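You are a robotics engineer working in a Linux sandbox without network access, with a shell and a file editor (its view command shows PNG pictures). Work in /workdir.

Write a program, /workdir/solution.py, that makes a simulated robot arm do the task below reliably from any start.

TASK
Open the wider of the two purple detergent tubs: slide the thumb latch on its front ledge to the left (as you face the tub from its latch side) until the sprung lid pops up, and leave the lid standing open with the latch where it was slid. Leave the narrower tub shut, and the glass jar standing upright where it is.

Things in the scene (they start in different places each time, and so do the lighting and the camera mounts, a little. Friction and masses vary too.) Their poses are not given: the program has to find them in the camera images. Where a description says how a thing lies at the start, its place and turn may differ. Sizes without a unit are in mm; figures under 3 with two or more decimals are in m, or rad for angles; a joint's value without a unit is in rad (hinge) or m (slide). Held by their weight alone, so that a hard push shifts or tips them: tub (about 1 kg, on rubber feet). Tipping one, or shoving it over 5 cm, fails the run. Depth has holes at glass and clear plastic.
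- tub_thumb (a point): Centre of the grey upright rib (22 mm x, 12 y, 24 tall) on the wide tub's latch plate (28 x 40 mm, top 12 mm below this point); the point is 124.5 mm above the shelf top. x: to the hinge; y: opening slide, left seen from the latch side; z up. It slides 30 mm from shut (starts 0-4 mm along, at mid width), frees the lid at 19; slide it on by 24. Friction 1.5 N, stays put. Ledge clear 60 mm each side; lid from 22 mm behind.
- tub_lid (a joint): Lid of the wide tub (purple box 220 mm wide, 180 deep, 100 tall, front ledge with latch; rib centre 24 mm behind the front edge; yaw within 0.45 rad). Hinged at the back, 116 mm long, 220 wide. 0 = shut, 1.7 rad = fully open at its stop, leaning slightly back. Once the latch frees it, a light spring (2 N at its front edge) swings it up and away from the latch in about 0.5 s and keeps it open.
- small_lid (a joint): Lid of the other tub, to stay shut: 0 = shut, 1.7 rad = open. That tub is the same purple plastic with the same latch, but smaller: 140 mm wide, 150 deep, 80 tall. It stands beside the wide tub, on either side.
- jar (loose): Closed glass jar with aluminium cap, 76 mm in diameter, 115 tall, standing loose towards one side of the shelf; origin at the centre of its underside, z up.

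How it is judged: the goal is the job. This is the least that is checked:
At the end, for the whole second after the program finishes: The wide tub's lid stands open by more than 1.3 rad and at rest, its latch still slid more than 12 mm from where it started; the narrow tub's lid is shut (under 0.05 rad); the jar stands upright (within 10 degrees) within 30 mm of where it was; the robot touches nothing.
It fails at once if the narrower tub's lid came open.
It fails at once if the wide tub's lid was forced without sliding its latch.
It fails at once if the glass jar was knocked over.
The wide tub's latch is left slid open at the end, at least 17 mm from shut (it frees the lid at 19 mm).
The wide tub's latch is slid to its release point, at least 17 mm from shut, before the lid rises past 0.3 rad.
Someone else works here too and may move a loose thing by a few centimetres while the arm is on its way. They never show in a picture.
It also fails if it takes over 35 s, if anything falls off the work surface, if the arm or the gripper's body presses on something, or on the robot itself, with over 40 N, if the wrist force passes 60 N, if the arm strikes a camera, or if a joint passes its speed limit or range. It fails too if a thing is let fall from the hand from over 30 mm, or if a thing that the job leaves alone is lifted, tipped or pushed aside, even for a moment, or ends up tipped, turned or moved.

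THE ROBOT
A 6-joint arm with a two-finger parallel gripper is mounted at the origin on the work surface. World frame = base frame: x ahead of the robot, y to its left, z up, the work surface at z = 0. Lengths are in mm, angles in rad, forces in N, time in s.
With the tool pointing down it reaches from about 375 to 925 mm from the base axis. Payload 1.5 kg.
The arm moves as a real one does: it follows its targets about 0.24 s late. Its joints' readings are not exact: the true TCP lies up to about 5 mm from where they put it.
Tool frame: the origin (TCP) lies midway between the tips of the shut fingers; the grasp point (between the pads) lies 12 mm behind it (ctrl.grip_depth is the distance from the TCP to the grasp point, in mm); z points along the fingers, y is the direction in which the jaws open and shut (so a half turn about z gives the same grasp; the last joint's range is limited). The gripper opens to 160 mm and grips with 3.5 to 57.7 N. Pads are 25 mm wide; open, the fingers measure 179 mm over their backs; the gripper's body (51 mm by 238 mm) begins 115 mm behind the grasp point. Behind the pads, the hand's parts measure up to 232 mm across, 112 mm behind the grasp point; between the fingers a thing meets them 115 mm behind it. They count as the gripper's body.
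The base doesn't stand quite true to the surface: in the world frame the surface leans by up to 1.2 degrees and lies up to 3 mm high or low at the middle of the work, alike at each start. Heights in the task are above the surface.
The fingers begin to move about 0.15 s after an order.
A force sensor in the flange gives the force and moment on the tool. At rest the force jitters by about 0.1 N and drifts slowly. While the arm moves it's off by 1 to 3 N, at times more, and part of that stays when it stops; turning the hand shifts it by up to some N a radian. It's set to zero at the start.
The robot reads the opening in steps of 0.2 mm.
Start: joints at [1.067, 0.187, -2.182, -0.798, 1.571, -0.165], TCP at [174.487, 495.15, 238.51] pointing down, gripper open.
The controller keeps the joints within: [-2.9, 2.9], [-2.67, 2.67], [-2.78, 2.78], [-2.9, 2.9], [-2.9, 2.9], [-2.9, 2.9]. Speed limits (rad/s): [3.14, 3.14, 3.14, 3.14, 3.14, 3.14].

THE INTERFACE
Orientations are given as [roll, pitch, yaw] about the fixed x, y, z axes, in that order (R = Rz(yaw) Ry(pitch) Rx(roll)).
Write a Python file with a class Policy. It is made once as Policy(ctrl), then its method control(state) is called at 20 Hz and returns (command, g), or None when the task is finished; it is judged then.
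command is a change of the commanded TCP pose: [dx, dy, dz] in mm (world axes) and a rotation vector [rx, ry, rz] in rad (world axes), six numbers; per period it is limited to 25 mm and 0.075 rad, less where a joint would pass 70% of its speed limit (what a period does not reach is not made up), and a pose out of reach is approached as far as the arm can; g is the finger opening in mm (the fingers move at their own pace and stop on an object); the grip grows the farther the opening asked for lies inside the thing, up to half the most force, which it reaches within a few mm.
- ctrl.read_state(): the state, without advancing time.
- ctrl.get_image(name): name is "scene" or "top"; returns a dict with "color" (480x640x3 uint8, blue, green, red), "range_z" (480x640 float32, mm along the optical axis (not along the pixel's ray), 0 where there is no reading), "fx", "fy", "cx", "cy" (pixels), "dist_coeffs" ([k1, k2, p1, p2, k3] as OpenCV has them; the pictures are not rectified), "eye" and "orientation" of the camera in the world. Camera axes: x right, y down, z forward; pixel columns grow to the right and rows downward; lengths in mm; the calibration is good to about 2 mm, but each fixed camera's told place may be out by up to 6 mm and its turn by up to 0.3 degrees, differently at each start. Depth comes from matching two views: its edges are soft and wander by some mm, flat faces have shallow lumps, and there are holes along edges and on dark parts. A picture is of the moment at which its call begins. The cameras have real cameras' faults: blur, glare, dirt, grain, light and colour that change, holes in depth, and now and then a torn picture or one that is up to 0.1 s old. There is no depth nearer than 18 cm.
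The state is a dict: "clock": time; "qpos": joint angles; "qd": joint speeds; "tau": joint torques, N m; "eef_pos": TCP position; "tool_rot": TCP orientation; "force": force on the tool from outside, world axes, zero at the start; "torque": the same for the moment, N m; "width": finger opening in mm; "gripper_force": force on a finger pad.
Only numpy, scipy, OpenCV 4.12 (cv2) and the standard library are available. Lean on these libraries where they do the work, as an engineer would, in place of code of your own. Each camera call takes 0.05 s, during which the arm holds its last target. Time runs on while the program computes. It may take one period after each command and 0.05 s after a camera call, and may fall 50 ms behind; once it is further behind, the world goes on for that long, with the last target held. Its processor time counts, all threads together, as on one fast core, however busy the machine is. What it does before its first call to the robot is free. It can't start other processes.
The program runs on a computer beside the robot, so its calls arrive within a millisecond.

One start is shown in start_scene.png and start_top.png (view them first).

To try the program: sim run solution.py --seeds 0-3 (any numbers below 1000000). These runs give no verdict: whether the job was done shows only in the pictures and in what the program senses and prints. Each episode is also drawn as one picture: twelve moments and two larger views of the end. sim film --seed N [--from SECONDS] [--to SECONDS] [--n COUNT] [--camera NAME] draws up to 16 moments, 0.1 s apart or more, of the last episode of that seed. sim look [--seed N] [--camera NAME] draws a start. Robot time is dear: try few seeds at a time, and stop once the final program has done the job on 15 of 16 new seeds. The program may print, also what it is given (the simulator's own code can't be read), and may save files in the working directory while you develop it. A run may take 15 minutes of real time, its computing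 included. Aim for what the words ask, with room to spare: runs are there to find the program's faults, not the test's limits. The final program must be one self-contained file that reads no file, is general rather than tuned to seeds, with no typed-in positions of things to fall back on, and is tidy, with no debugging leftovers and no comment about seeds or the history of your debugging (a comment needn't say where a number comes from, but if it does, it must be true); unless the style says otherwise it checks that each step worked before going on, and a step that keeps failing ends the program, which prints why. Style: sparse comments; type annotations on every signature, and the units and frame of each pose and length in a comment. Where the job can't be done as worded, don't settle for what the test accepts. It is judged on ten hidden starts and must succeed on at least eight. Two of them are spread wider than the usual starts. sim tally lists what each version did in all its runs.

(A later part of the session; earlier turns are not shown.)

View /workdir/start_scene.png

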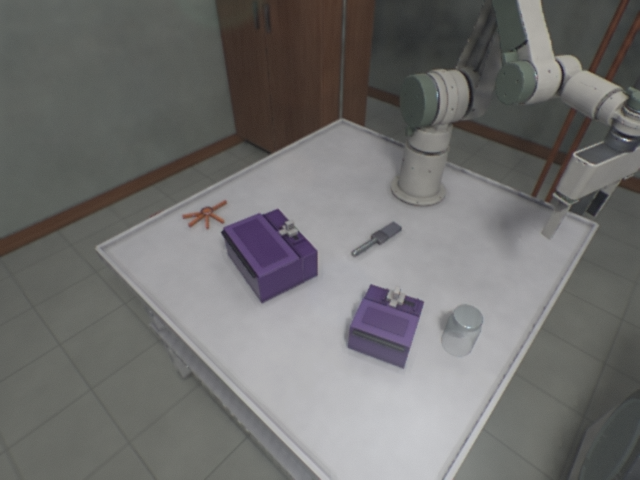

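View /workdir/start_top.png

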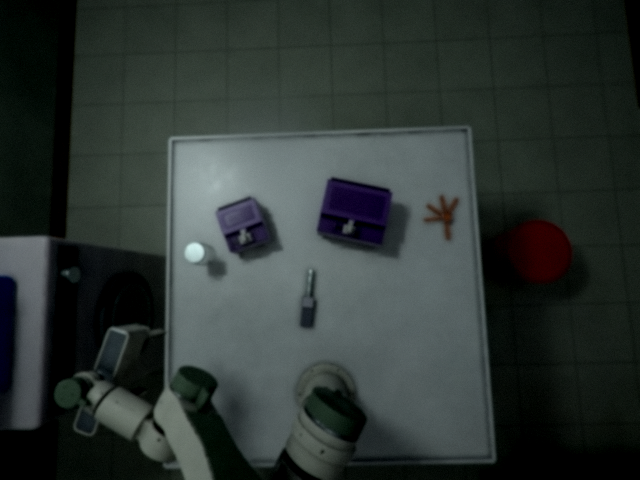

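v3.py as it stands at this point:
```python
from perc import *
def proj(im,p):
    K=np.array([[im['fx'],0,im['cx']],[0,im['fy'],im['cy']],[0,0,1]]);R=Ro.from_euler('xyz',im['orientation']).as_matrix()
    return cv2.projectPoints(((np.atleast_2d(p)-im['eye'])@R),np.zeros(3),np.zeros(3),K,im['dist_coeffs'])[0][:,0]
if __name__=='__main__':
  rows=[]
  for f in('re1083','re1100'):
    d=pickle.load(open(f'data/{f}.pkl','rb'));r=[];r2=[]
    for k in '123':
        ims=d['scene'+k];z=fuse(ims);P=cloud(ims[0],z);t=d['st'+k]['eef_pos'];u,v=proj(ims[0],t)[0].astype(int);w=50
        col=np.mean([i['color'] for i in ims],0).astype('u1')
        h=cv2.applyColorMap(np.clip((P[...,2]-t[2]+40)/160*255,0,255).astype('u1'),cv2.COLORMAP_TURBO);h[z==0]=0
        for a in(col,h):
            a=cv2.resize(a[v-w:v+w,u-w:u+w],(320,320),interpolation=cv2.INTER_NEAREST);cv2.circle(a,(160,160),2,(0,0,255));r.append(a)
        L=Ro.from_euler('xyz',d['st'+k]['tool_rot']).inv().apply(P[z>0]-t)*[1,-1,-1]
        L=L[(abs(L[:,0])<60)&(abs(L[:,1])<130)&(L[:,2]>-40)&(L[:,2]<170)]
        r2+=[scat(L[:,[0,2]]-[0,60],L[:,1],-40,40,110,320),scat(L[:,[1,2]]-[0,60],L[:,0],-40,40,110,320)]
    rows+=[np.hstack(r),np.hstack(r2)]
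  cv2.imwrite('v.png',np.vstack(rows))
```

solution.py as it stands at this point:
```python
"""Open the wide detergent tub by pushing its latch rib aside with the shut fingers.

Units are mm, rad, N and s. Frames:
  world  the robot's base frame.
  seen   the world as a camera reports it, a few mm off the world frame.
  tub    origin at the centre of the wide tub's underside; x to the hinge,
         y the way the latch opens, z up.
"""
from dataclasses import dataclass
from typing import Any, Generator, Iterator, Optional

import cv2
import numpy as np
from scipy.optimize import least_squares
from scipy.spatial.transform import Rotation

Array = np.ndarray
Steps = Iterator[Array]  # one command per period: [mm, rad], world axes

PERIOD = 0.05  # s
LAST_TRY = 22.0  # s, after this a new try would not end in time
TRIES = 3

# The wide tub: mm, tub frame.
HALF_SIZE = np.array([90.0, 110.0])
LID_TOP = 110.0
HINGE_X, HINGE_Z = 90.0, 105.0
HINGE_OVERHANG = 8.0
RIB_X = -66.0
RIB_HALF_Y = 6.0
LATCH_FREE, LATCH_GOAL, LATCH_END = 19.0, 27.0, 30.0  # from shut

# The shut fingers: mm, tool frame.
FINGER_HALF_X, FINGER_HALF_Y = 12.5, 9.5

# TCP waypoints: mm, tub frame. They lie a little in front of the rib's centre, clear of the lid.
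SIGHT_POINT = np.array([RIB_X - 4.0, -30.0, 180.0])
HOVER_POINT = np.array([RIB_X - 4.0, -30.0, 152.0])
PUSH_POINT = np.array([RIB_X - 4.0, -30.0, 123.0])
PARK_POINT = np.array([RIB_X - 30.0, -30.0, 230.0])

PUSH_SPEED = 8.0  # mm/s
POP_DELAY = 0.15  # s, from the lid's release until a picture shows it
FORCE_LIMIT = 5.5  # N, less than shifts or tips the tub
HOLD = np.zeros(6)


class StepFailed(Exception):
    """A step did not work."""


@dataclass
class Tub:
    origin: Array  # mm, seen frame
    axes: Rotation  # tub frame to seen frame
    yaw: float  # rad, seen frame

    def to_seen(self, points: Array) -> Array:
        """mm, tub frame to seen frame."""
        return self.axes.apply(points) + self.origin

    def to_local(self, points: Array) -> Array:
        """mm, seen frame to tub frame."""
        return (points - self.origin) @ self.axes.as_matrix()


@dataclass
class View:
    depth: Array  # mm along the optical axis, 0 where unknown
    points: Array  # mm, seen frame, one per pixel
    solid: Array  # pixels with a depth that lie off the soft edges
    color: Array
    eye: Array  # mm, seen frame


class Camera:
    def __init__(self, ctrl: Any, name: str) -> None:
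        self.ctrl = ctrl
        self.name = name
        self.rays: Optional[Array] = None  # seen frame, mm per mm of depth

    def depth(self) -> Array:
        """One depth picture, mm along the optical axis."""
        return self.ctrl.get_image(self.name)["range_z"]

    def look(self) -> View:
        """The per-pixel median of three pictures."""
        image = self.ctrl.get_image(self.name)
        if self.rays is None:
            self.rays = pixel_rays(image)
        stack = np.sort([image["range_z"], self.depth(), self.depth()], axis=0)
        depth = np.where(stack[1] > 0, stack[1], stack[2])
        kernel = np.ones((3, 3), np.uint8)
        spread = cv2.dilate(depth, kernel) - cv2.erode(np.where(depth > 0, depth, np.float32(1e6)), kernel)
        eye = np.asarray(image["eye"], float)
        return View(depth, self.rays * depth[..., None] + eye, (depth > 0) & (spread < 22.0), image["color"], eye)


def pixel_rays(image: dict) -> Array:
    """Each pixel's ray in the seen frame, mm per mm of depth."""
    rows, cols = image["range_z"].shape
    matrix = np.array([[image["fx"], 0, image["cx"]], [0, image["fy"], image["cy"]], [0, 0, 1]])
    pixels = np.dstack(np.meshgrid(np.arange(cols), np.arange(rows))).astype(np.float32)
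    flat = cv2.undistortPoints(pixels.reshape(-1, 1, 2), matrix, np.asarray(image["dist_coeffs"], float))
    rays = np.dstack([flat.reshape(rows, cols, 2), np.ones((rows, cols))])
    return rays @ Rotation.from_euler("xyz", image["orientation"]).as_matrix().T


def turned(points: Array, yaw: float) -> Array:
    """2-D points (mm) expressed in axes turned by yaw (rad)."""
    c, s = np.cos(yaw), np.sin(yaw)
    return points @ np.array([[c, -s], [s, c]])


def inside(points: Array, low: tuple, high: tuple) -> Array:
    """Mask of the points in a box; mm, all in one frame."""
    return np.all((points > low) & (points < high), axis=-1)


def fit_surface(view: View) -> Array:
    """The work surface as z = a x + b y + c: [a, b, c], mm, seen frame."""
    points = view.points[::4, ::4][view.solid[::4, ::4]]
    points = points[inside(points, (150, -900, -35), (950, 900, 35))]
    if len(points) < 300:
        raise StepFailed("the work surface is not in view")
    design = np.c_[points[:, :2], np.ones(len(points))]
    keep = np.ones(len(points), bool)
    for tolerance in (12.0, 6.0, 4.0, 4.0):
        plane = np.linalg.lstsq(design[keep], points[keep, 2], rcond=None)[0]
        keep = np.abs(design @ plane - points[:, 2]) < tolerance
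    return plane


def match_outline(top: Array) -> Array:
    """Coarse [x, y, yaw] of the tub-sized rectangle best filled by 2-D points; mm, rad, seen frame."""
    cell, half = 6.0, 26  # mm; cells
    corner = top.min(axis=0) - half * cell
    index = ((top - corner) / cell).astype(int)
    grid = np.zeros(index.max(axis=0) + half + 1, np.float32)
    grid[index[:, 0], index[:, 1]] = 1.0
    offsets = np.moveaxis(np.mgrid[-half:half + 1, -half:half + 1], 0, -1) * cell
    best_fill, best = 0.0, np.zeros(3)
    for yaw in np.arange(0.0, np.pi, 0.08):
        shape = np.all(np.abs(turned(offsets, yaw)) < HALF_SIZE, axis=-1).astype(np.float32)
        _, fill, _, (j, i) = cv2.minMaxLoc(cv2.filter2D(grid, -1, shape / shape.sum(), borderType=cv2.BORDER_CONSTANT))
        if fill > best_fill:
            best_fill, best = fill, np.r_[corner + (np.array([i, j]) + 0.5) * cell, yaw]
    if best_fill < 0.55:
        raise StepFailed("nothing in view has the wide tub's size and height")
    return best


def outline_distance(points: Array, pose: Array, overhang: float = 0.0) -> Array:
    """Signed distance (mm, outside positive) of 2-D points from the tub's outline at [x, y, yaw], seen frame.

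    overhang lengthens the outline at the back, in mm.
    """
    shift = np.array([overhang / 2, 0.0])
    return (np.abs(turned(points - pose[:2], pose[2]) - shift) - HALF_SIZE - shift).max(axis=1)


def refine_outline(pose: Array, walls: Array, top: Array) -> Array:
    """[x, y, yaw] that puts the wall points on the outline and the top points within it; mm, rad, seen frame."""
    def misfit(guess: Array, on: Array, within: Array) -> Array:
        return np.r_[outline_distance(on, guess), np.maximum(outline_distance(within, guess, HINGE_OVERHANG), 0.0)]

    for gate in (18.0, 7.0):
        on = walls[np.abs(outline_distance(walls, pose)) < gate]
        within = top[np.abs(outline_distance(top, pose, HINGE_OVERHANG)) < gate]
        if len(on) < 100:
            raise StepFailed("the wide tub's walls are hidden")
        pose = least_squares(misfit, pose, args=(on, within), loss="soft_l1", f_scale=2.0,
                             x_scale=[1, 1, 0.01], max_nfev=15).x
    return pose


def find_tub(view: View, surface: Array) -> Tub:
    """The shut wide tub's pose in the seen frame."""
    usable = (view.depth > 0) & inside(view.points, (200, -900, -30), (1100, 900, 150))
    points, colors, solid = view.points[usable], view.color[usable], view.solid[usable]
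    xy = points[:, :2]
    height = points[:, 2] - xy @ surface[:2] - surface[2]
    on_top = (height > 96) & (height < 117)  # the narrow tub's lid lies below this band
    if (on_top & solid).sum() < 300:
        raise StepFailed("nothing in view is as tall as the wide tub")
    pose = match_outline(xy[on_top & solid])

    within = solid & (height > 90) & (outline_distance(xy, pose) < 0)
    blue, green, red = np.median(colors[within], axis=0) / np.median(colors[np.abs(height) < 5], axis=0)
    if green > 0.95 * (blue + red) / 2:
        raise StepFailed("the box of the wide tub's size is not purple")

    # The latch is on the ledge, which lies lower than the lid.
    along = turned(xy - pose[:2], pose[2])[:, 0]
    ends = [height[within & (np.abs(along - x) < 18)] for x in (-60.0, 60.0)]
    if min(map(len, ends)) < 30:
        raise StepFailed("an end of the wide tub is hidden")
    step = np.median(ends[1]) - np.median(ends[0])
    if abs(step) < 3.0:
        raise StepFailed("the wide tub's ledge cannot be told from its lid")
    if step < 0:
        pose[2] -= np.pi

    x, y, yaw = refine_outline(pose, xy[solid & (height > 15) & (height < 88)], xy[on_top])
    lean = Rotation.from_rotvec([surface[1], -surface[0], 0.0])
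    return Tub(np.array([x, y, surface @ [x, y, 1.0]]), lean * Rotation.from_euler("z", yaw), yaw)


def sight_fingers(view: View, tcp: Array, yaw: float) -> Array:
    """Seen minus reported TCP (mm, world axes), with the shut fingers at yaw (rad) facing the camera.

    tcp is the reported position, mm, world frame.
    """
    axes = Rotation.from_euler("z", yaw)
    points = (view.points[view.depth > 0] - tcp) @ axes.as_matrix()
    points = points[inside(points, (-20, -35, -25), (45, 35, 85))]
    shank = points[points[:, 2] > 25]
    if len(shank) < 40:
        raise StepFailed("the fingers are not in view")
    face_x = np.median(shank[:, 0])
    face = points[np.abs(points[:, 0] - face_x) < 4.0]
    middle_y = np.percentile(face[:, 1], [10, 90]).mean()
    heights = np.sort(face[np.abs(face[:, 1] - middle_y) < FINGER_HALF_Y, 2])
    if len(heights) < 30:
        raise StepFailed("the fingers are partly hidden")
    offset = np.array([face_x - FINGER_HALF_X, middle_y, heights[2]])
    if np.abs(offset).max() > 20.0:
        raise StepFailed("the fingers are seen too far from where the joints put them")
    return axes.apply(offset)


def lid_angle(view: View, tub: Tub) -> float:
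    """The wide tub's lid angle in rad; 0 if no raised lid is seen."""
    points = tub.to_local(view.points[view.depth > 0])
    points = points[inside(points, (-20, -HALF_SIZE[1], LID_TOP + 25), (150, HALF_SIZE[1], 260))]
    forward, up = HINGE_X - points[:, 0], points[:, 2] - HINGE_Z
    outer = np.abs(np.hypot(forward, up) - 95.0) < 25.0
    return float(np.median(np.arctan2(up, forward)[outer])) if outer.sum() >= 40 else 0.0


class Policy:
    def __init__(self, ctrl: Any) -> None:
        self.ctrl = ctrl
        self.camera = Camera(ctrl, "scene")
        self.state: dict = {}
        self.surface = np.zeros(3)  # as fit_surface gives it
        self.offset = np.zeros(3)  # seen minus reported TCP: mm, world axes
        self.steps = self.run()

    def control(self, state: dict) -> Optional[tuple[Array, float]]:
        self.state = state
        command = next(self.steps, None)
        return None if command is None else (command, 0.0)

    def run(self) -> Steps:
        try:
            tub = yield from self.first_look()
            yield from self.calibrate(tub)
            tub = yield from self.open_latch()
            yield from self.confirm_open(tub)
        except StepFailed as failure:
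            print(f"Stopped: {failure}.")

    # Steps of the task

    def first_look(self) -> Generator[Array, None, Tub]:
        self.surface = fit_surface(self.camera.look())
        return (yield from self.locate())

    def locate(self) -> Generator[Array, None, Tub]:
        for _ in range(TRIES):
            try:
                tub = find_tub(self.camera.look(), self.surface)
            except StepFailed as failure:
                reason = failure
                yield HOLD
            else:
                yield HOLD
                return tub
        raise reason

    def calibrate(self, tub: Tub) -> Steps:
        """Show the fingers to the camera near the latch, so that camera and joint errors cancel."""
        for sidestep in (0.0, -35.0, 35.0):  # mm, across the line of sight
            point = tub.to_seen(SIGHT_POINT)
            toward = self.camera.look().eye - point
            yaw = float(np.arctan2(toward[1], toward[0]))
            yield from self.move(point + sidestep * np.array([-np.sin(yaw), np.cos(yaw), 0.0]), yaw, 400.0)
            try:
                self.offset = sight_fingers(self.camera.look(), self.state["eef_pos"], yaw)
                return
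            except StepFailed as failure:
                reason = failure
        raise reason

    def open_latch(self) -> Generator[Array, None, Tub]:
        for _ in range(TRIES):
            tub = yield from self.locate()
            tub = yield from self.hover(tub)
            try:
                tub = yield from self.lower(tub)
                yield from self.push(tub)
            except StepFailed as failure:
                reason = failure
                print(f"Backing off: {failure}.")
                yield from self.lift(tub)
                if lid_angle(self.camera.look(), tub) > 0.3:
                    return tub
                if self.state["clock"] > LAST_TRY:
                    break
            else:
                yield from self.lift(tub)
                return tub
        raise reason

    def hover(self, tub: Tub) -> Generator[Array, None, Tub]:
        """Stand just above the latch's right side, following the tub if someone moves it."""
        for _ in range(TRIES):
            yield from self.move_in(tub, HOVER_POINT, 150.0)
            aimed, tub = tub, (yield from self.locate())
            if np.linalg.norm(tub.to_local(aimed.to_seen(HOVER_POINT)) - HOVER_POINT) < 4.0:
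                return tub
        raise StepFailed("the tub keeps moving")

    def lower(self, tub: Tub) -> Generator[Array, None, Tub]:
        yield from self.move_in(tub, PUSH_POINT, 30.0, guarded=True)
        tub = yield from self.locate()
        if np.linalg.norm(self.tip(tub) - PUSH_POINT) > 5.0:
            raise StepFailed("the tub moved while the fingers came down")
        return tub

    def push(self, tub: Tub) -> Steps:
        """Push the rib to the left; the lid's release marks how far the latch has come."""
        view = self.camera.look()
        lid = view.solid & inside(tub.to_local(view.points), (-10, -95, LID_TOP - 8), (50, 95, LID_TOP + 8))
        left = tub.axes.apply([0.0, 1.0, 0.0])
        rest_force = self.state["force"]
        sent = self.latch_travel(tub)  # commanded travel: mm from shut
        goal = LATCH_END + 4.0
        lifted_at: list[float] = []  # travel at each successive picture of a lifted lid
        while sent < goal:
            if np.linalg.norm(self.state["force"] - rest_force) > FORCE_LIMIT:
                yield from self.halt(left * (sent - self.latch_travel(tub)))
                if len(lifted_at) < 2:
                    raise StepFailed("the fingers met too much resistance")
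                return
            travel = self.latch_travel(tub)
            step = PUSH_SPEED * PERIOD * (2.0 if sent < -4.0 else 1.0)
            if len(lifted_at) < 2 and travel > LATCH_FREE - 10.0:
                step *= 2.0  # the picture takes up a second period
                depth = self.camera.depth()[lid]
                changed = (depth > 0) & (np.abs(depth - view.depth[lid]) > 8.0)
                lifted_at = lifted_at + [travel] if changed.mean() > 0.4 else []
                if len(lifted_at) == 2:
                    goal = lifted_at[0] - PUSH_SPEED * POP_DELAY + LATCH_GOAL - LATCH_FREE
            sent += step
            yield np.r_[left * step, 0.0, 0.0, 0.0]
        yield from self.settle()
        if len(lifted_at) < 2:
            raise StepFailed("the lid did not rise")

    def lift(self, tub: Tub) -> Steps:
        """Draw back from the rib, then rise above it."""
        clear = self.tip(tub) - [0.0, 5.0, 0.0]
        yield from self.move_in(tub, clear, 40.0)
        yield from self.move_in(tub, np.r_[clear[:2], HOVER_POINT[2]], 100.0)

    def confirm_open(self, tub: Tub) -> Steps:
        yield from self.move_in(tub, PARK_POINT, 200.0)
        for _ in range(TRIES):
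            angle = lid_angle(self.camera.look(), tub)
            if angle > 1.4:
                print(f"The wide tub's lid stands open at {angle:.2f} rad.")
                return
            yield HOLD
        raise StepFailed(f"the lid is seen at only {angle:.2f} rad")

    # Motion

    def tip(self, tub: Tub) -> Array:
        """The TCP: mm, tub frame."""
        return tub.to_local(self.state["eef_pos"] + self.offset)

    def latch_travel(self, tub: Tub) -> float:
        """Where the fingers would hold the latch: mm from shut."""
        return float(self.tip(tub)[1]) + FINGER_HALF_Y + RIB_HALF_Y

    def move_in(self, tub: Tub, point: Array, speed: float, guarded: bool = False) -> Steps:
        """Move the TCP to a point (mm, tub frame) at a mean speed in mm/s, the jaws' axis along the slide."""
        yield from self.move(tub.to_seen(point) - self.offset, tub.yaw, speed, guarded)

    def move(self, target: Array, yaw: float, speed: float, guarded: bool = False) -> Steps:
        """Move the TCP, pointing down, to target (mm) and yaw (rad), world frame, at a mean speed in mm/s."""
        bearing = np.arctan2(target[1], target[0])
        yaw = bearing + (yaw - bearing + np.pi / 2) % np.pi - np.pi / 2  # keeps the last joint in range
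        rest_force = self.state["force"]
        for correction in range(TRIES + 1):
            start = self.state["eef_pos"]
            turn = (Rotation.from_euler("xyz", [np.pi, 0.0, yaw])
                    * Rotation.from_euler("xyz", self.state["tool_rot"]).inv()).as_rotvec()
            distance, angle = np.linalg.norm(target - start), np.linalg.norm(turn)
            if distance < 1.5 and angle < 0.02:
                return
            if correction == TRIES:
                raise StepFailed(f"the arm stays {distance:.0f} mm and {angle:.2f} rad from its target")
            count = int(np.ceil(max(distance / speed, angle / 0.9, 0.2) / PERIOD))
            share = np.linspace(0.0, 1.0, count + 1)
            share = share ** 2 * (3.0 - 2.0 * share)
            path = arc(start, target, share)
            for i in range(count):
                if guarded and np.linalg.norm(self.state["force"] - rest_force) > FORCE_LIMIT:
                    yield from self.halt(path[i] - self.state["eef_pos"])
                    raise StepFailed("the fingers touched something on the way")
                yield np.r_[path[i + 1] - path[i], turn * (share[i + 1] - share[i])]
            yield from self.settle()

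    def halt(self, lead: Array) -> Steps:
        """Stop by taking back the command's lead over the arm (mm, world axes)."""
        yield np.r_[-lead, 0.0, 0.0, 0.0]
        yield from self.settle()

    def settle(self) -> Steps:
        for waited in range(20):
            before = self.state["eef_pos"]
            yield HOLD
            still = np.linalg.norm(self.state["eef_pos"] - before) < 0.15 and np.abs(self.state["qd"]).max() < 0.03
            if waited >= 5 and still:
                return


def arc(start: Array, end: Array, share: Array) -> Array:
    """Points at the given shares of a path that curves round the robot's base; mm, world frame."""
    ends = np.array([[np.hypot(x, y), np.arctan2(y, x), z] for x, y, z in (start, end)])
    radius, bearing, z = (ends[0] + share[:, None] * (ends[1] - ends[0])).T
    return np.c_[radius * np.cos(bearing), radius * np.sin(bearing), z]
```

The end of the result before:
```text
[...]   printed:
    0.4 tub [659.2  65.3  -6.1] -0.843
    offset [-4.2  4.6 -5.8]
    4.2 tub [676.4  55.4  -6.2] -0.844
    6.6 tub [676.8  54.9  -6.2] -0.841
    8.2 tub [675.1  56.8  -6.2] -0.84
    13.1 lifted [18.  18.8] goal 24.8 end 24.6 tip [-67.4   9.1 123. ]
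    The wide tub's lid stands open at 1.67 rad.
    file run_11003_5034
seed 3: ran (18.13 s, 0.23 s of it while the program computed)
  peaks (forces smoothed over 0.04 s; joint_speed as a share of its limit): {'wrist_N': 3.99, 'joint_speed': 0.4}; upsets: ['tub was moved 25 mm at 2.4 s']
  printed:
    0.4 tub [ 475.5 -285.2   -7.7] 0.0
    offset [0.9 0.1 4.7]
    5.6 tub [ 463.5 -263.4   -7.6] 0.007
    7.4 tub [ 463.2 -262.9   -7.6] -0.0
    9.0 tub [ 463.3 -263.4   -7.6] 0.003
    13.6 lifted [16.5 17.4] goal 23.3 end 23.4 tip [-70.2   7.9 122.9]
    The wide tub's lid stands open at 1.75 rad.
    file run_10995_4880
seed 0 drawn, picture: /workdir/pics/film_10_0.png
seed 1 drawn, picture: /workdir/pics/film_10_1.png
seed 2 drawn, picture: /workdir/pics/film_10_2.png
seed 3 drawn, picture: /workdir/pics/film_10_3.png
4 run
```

```bash
cd /workdir; cat > an.py <<'E'
import pickle,sys,glob,numpy as np,cv2,solution as S
from v3 import proj
np.set_printoptions(suppress=True,precision=1,linewidth=200)
rows=[]
for f in sys.argv[1:]:
    d=pickle.load(open(f,'rb'));t=S.Tub(*d['tubs'][-1])
    L=[(st,c) for p,st,c in d['log'] if p=='push'];A=t.axes.as_matrix()
    tr=np.array([t.to_local(s['eef_pos']+d['off'])[1]+15.5 for s,c in L]);F=np.array([(s['force']-L[0][0]['force'])@A for s,c in L])
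    im=np.full((300,640,3),255,'u1')
    for y in range(-6,7):cv2.line(im,(0,150-y*24),(640,150-y*24),(0,0,0) if y==0 else (220,)*3)
    for x in range(-15,36,5):cv2.line(im,((x+16)*12,0),((x+16)*12,300),(220,)*3);cv2.putText(im,str(x),((x+16)*12,295),0,.4,(0,0,0))
    for k,c in enumerate([(0,0,255),(0,160,0),(255,0,0)]):cv2.polylines(im,[np.c_[(tr+16)*12,150-F[:,k]*24].astype('i4')],False,c,2 if k==1 else 1)
    cv2.putText(im,f,(5,15),0,.5,(0,0,0))
    r=[im]
    for cam,key in(('scene','pre'),('scene','end'),('top','top')):
        u,v=proj(d[cam],t.to_seen([-50,0,115]))[0].astype(int);w=50
        c=(255*(d['views'][key][1]/255.)**.6).astype('u1');r.append(cv2.resize(c[v-w:v+w,u-w:u+w],(300,300),interpolation=cv2.INTER_CUBIC))
    rows.append(np.hstack(r))
    P=S.pixel_rays(d['scene'])
    out=[]
    for key in('pre','end'):
        z=d['views'][key][0];Q=t.to_local((P*z[...,None]+d['scene']['eye'])[z>0]);q=Q[S.inside(Q,(-85,-8,128),(-48,45,142))];out.append((np.median(q,0) if len(q) else None,len(q)))
    print(f,out)
cv2.imwrite('v.png',np.vstack(rows))
E
python3 an.py data/run_10810* data/run_10838* data/run_11003* data/run_10995*
```

View /workdir/v.png

```text
data/run_10810_4971.pkl [(array([-62.7,   3. , 134.4]), 50), (array([-62.4,  32.1, 133.3]), 55)]
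data/run_10838_4761.pkl [(array([-58.6,   2. , 133.9]), 17), (array([-59.8,  26.6, 133.5]), 21)]
data/run_11003_5034.pkl [(array([-68. ,   7.3, 133.2]), 45), (array([-65.3,  31.2, 131.8]), 44)]
data/run_10995_4880.pkl [(array([-62.5,   3.2, 132.2]), 21), (array([-61.8,  29.1, 133.2]), 18)]
```

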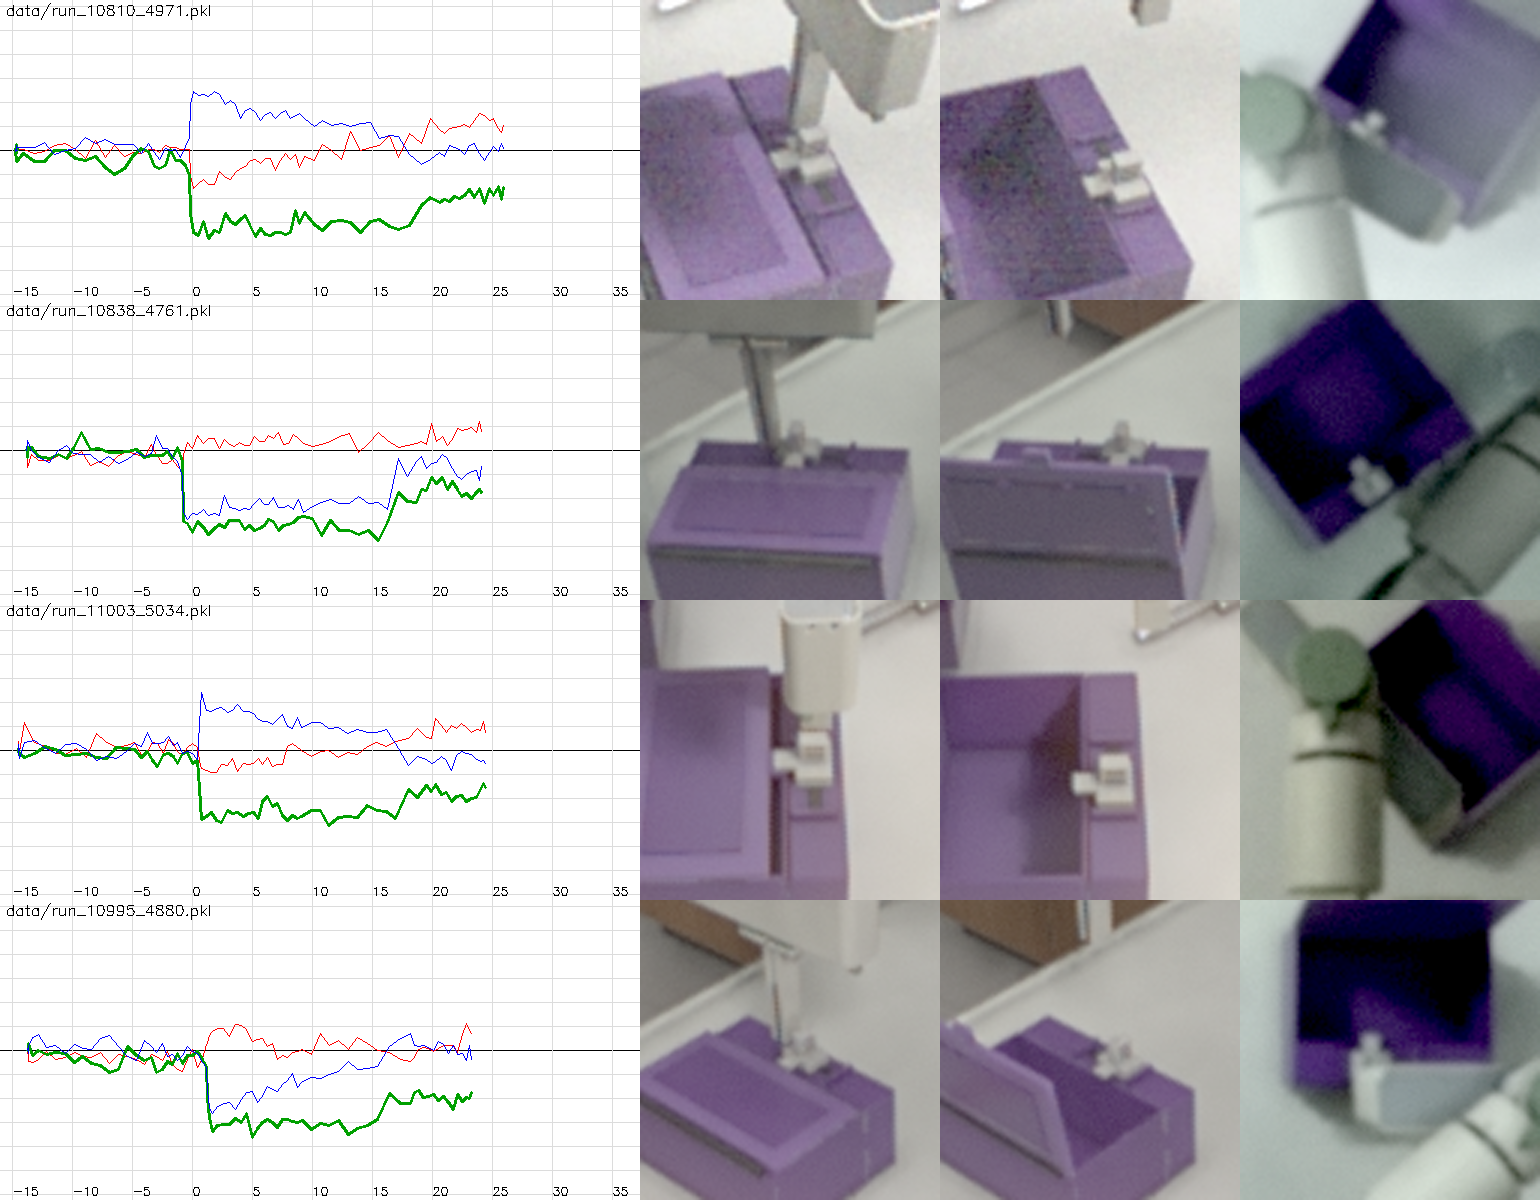

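```bash
cd /workdir; python3 - <<'E'
s=open('solution.py').read()
def rep(a,b):
    global s
    assert s.count(a)==1,a
    s=s.replace(a,b)
rep("LAST_TRY = 22.0","LAST_TRY = 21.0")
rep("19.0, 27.0, 30.0","19.0, 28.0, 30.0")
rep("POP_DELAY = 0.15","POP_DELAY = 0.1")
rep("FORCE_LIMIT = 5.5  # N, less than shifts or tips the tub\n","PUSH_LIMIT = 6.5  # N along the slide\nTOUCH_LIMIT = 5.0  # N, where nothing should be touched\nJAM_LIMIT = 12.0  # N in any direction while pushing\n")
rep("""            if np.linalg.norm(self.state["force"] - rest_force) > FORCE_LIMIT:
                yield from self.halt(left * (sent - self.latch_travel(tub)))
""","""            travel = self.latch_travel(tub)
            force = self.state["force"] - rest_force
            if -force @ left > PUSH_LIMIT or np.linalg.norm(force) > JAM_LIMIT:
                yield from self.halt(left * (sent - travel))
""")
rep("""                return
            travel = self.latch_travel(tub)
""","""                return
""")
rep("rest_force) > FORCE_LIMIT","rest_force) > TOUCH_LIMIT")
rep("""                changed = (depth > 0) & (np.abs(depth - view.depth[lid]) > 8.0)
                lifted_at = lifted_at + [travel] if changed.mean() > 0.4 else []
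""","""                changed = (np.abs(depth - view.depth[lid]) > 8.0)[depth > 0]
                lifted_at = lifted_at + [travel] if changed.sum() > max(20, 0.4 * len(changed)) else []
""")
rep("""        bearing = np.arctan2(target[1], target[0])
        yaw = bearing + (yaw - bearing + np.pi / 2) % np.pi - np.pi / 2  # keeps the last joint in range
""","""        yaw = (yaw + np.pi / 2) % np.pi - np.pi / 2  # the same grasp, with the last joint in range
""")
rep('''"""Draw back from the rib, then rise above it."""''','''"""Draw back from the rib, then rise above it and away from the lid."""''')
rep("np.r_[clear[:2], HOVER_POINT[2]]","np.array([PARK_POINT[0], clear[1], HOVER_POINT[2]])")
rep("""        self.rays: Optional[Array] = None  # seen frame, mm per mm of depth
""","""        image = ctrl.get_image(name)
        self.eye = np.asarray(image["eye"], float)  # mm, seen frame
        self.rays = pixel_rays(image)
""")
rep("""        if self.rays is None:
            self.rays = pixel_rays(image)
""","")
rep("""        eye = np.asarray(image["eye"], float)
        return View(depth, self.rays * depth[..., None] + eye, (depth > 0) & (spread < 22.0), image["color"], eye)
""","""        return View(depth, self.rays * depth[..., None] + self.eye, (depth > 0) & (spread < 22.0), image["color"])
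""")
rep("    color: Array\n    eye: Array  # mm, seen frame\n","    color: Array\n")
rep("""        for sidestep in (0.0, -35.0, 35.0):  # mm, across the line of sight
            point = tub.to_seen(SIGHT_POINT)
            toward = self.camera.look().eye - point
            yaw = float(np.arctan2(toward[1], toward[0]))
""","""        point = tub.to_seen(SIGHT_POINT)
        toward = self.camera.eye - point
        yaw = float(np.arctan2(toward[1], toward[0]))
        for sidestep in (0.0, -35.0, 35.0):  # mm, across the line of sight
""")
rep("        self.ctrl = ctrl\n        self.camera","        self.camera")
rep("""class Policy:""",'''def rib_position(view: View, tub: Tub) -> Optional[float]:
    """The rib's y (mm, tub frame), or None where the open lid hides it."""
    points = tub.to_local(view.points[view.depth > 0])
    rib = points[inside(points, (RIB_X - 18, -8, 128), (RIB_X + 18, LATCH_END + 15, 142))]
    return float(np.median(rib[:, 1])) if len(rib) >= 12 else None


class Policy:''')
rep("""            angle = lid_angle(self.camera.look(), tub)
            if angle > 1.4:
                print(f"The wide tub's lid stands open at {angle:.2f} rad.")
                return
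            yield HOLD
        raise StepFailed(f"the lid is seen at only {angle:.2f} rad")
""","""            view = self.camera.look()
            angle, rib = lid_angle(view, tub), rib_position(view, tub)
            report = f"the lid is at {angle:.2f} rad, the rib " + ("hidden" if rib is None else f"{rib:.0f} mm along")
            if angle > 1.4 and (rib is None or rib > LATCH_FREE):
                print(f"Done: {report}.")
                return
            yield HOLD
        raise StepFailed(report)
""")
rep("    if best_fill < 0.55:","    if best_fill < 0.45:")
open('solution.py','w').write(s)
t=open('tail.py').read()
t=t.replace("s.log=[];","s.ctrl=c; s.log=[];").replace("sc.eye","s.camera.eye")
open('tail.py','w').write(t)
E
cat > mk.sh <<'E'
sed -e 's/^    if best_fill < /    print("fill %.2f"%best_fill,end=" ")\n&/' -e 's/^    if green > /    print("purple %.2f"%(2*green\/(blue+red)),end=" ")\n&/' -e 's/^    if step < 0/    print("step %.1f"%step,end=" ")\n&/' solution.py | cat - tail.py > dev.py
E
sh mk.sh; rm data/run_*; sim run dev.py --seeds 10-15; python3 an.py data/run_*
```

View /workdir/v.png

```text
seed 10: ran (17.04 s, 0.24 s of it while the program computed)
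  peaks (forces smoothed over 0.04 s; joint_speed as a share of its limit): {'wrist_N': 3.05, 'joint_speed': 0.37}
  printed:
    fill 0.96 purple 0.67 step -6.5 0.5 tub [560.1 102.9  -1.5] -0.129
    offset [-0.9  5.4  0.3]
    fill 0.96 purple 0.67 step -7.6 3.9 tub [560.  102.9  -1.5] -0.127
    fill 0.95 purple 0.66 step -7.1 5.5 tub [560.3 102.8  -1.5] -0.128
    fill 0.96 purple 0.67 step -7.0 7.0 tub [560.8 102.5  -1.5] -0.125
    12.2 lifted [19.2 19.9] goal 27.4 end 27.4 tip [-70.6  11.9 122.9]
    Done: the lid is at 1.73 rad, the rib 31 mm along.
    file run_10841_5022
seed 11: ran (17.51 s, 0.26 s of it while the program computed)
  peaks (forces smoothed over 0.04 s; joint_speed as a share of its limit): {'wrist_N': 3.34, 'joint_speed': 0.42}
  printed:
    fill 0.88 purple 0.78 step -7.8 0.5 tub [574.2 108.9   0.9] -0.856
    offset [-3.5 -2.4  4.1]
    fill 0.88 purple 0.78 step -7.5 3.7 tub [573.6 109.8   0.9] -0.854
    fill 0.87 purple 0.79 step -7.5 6.1 tub [574.5 108.6   0.9] -0.862
    fill 0.84 purple 0.80 step -6.9 7.7 tub [573.7 109.8   0.9] -0.851
    12.7 lifted [18.1 18.9] goal 26.3 end 26.3 tip [-69.   10.8 122.9]
    Done: the lid is at 1.65 rad, the rib 33 mm along.
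    file run_10757_5137
seed 12: ran (18.14 s, 0.24 s of it while the program computed)
  peaks (forces smoothed over 0.04 s; joint_speed as a share of its limit): {'wrist_N': 3.41, 'joint_speed': 0.37}
  printed:
    fill 0.93 purple 0.77 step 6.7 0.5 tub [ 597.4 -109.    -5. ] 0.169
    offset [0.6 3.5 6.2]
    fill 0.94 purple 0.77 step 5.0 5.1 tub [ 597.2 -108.9   -5. ] 0.164
    fill 0.94 purple 0.77 step 5.5 6.7 tub [ 596.9 -108.3   -5. ] 0.165
    fill 0.92 purple 0.76 step 6.0 8.2 tub [ 597.1 -109.1   -5. ] 0.167
    13.3 lifted [18.3 19.1] goal 26.5 end 26.7 tip [-70.1  11.2 122.9]
    Done: the lid is at 1.75 rad, the rib 30 mm along.
    file run_10875_5030
seed 13: ran (17.93 s, 0.23 s of it while the program computed)
  peaks (forces smoothed over 0.04 s; joint_speed as a share of its limit): {'wrist_N': 3.73, 'joint_speed': 0.37}; upsets: ['tub was moved 32 mm at 2.0 s']
  printed:
    fill 0.92 purple 0.65 step 6.0 0.5 tub [ 479.6 -140.5   -3.8] -0.008
    offset [-4.6  2.   4.8]
    fill 0.93 purple 0.64 step 5.3 5.0 tub [ 461.6 -167.8   -4.1] -0.018
    fill 0.91 purple 0.65 step 5.5 6.6 tub [ 461.7 -167.8   -4.1] -0.015
    fill 0.90 purple 0.64 step 4.7 8.2 tub [ 461.5 -167.7   -4.1] -0.02
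    13.0 lifted [16.  16.7] goal 24.2 end 24.6 tip [-69.8   9.1 122.8]
    Done: the lid is at 1.75 rad, the rib 31 mm along.
    file run_11051_4984
seed 14: ran (17.74 s, 0.24 s of it while the program computed)
  peaks (forces smoothed over 0.04 s; joint_speed as a share of its limit): {'wrist_N': 3.77, 'joint_speed': 0.31}
  printed:
    fill 0.94 purple 0.64 step 6.7 0.5 tub [575.3 -93.8  -7.5] 0.596
    offset [-1.6  3.9  2.3]
    fill 0.93 purple 0.65 step 6.5 5.1 tub [575.1 -93.   -7.5] 0.59
    fill 0.94 purple 0.64 step 6.5 6.2 tub [574.9 -92.8  -7.5] 0.591
    fill 0.93 purple 0.64 step 5.6 7.8 tub [574.9 -93.2  -7.5] 0.59
    12.9 lifted [18.7 19.5] goal 26.9 end 27.3 tip [-69.8  11.8 122.7]
    Done: the lid is at 1.75 rad, the rib 30 mm along.
    file run_10998_4871
seed 15: ran (17.06 s, 0.26 s of it while the program computed)
  peaks (forces smoothed over 0.04 s; joint_speed as a share of its limit): {'wrist_N': 3.56, 'joint_speed': 0.39}
  printed:
    fill 0.95 purple 0.68 step -8.0 0.5 tub [610.3 240.4  -5.1] -0.671
    offset [-6.4  0.4 -4.7]
    fill 0.96 purple 0.66 step -8.4 3.6 tub [610.4 240.1  -5.1] -0.672
    fill 0.95 purple 0.68 step -7.8 5.6 tub [610.5 240.2  -5.1] -0.671
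    fill 0.94 purple 0.67 step -7.8 7.2 tub [610.4 240.3  -5.1] -0.674
    12.3 lifted [17.9 18.7] goal 26.1 end 26.0 tip [-70.   10.5 122.7]
    Done: the lid is at 1.72 rad, the rib 31 mm along.
    file run_10830_4727
seed 10 drawn, picture: /workdir/pics/film_16_10.png
seed 11 drawn, picture: /workdir/pics/film_16_11.png
seed 12 drawn, picture: /workdir/pics/film_16_12.png
seed 13 drawn, picture: /workdir/pics/film_16_13.png
seed 14 drawn, picture: /workdir/pics/film_16_14.png
seed 15 drawn, picture: /workdir/pics/film_16_15.png
6 run
data/run_10757_5137.pkl [(array([-66. ,   3.7, 134.1]), 47), (array([-66.3,  30.4, 133.8]), 43)]
data/run_10830_4727.pkl [(array([-65.8,   6.9, 134.3]), 48), (array([-65.1,  31.9, 133.5]), 54)]
data/run_10841_5022.pkl [(array([-61.3,   6.3, 134. ]), 36), (array([-63.4,  31.3, 133. ]), 34)]
data/run_10875_5030.pkl [(array([-61. ,   8.2, 133.2]), 31), (array([-62.2,  31.8, 131.9]), 27)]
data/run_10998_4871.pkl [(array([-59.3,   6. , 132. ]), 18), (array([-60.1,  31. , 134.5]), 26)]
data/run_11051_4984.pkl [(array([-61.7,   4.4, 132.6]), 25), (array([-63.4,  31.2, 132.5]), 22)]
```

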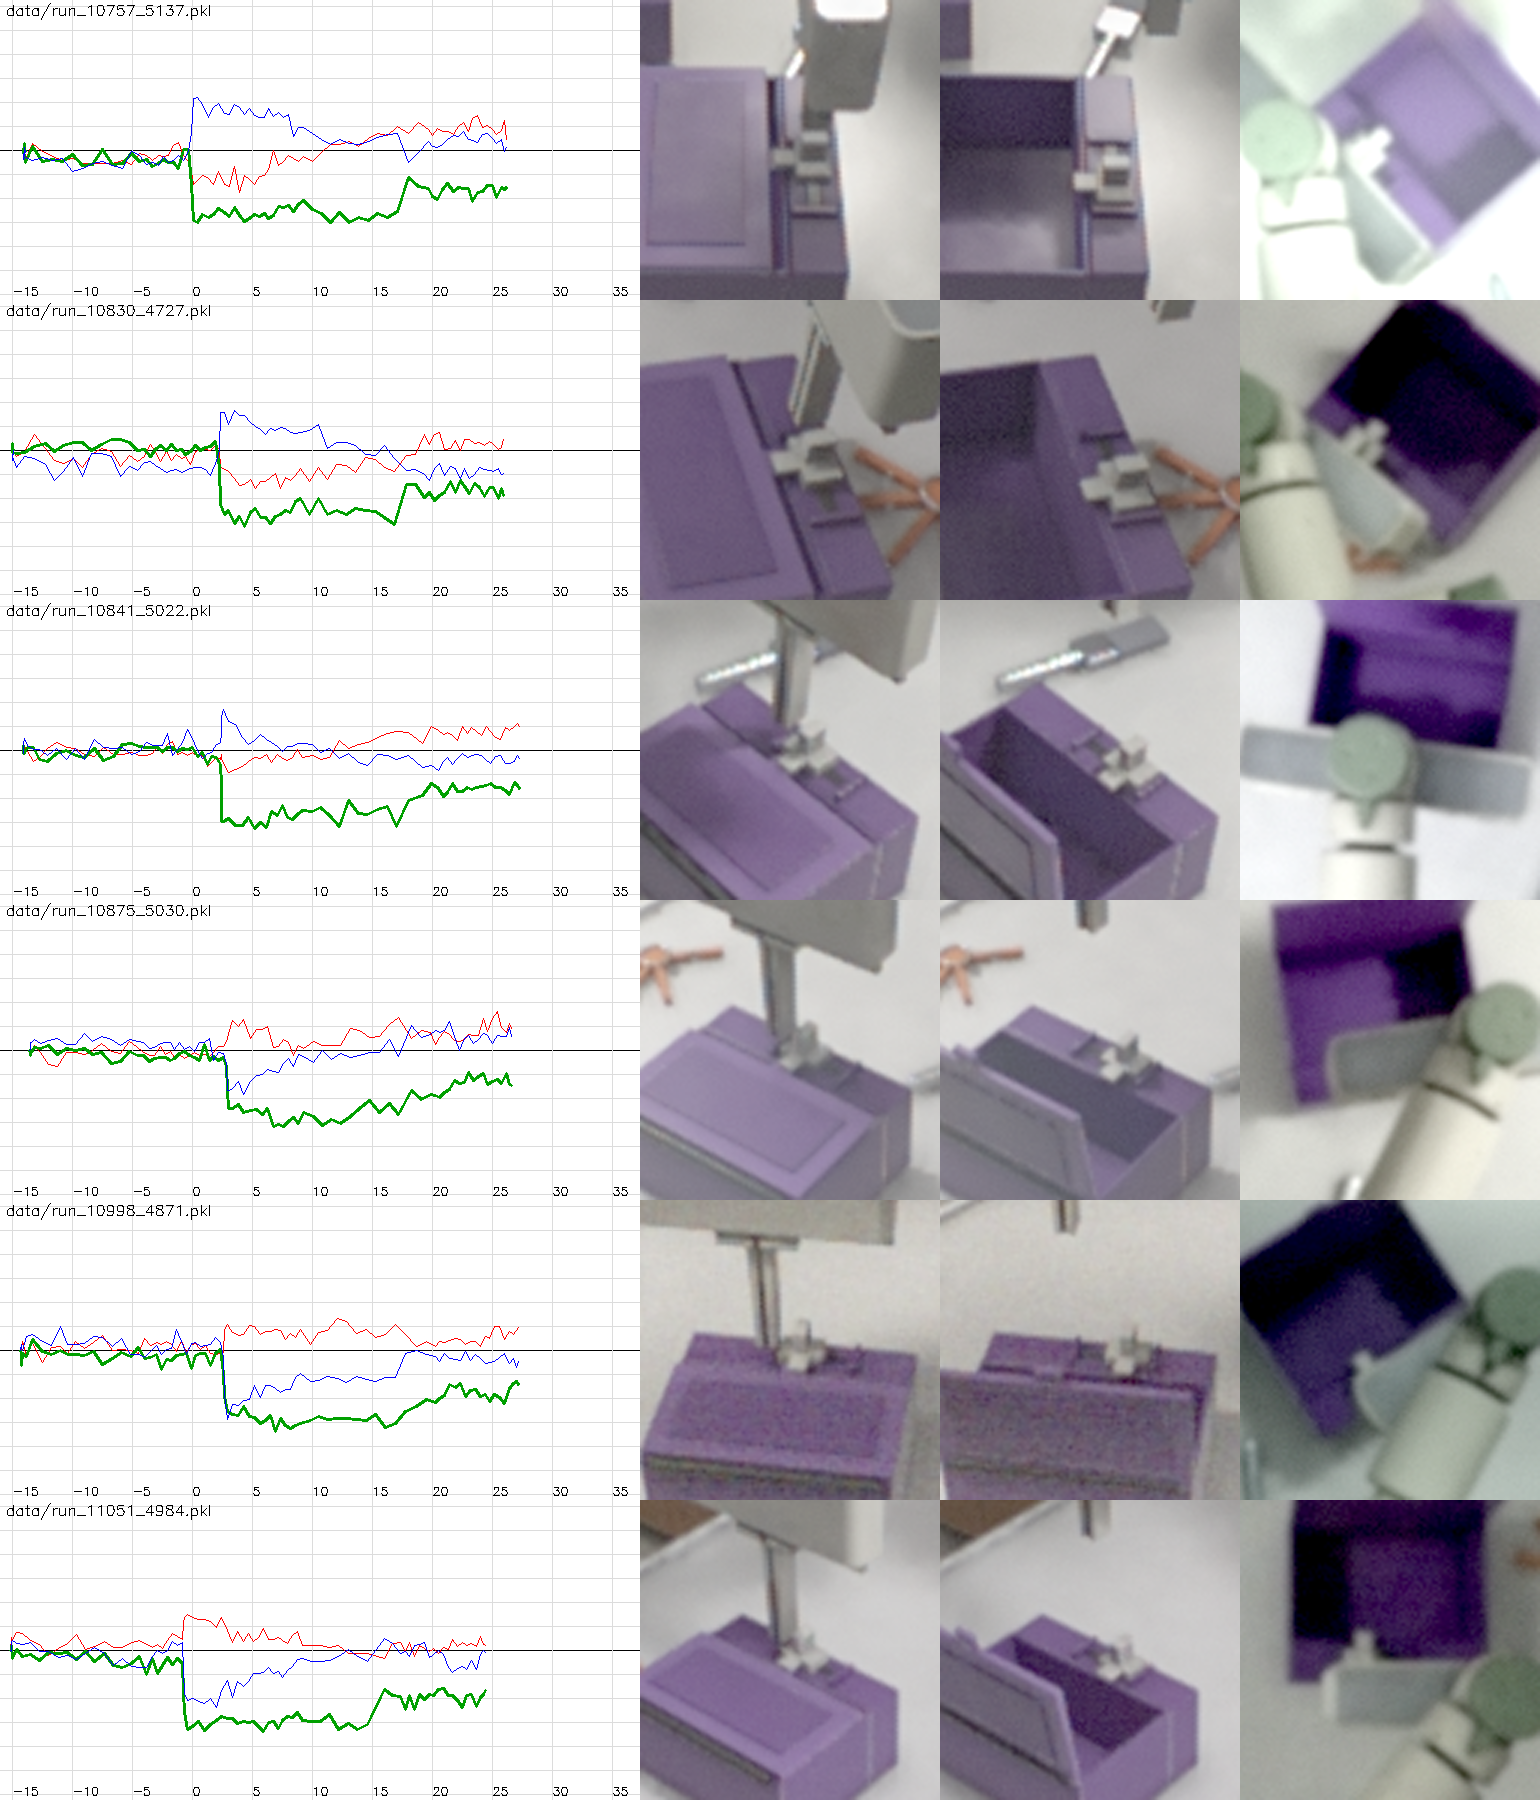

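```bash
cd /workdir; cat > st.py <<'E'
import pickle,glob,numpy as np,solution as S,cv2
for f in sorted(glob.glob('data/run_*')):
    d=pickle.load(open(f,'rb'));t=S.Tub(*d['tubs'][-1]);z=d['views']['pre'][0];k=np.ones((3,3),'u1')
    sol=(z>0)&(cv2.dilate(z,k)-cv2.erode(np.where(z>0,z,np.float32(1e6)),k)<22)
    Q=t.to_local((S.pixel_rays(d['scene'])*z[...,None]+d['scene']['eye'])[sol]);Q=Q[S.inside(Q,(-90,-110,90),(90,110,150))]
    o=[]
    for lo,hi,y in((42,78,0),(42,78,35),(30,70,35),(35,65,35),(50,80,35)):
      o.append([round(float(np.median(Q[(Q[:,0]+s>lo)&(Q[:,0]+s<hi)&(abs(Q[:,1])>y),2])-np.median(Q[(-Q[:,0]-s>lo)&(-Q[:,0]-s<hi)&(abs(Q[:,1])>y),2])),1) for s in(-10,0,6)])
    print(o)
E
python3 st.py
```

```text
[[6.9, 7.0, 7.1], [7.7, 7.6, 7.3], [7.8, 8.8, 8.8], [8.9, 9.3, 9.1], [7.0, 6.5, 6.7]]
[[7.8, 8.1, 8.3], [8.5, 8.8, 8.9], [8.4, 9.7, 9.9], [9.5, 10.2, 9.7], [7.6, 8.1, 8.6]]
[[6.6, 7.8, 8.1], [7.5, 8.4, 8.9], [7.5, 9.0, 9.6], [7.8, 9.3, 9.6], [7.2, 8.1, 8.5]]
[[5.2, 7.1, 7.4], [7.3, 9.0, 9.4], [7.0, 9.1, 9.6], [7.2, 9.4, 9.7], [7.0, 8.6, 9.2]]
[[5.6, 7.0, 7.4], [6.8, 8.0, 8.5], [6.3, 8.2, 8.8], [6.7, 8.4, 8.9], [6.6, 7.8, 8.4]]
[[5.5, 6.7, 6.6], [7.3, 8.1, 8.2], [7.7, 8.6, 8.9], [8.1, 9.0, 9.0], [6.7, 7.6, 7.8]]
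```

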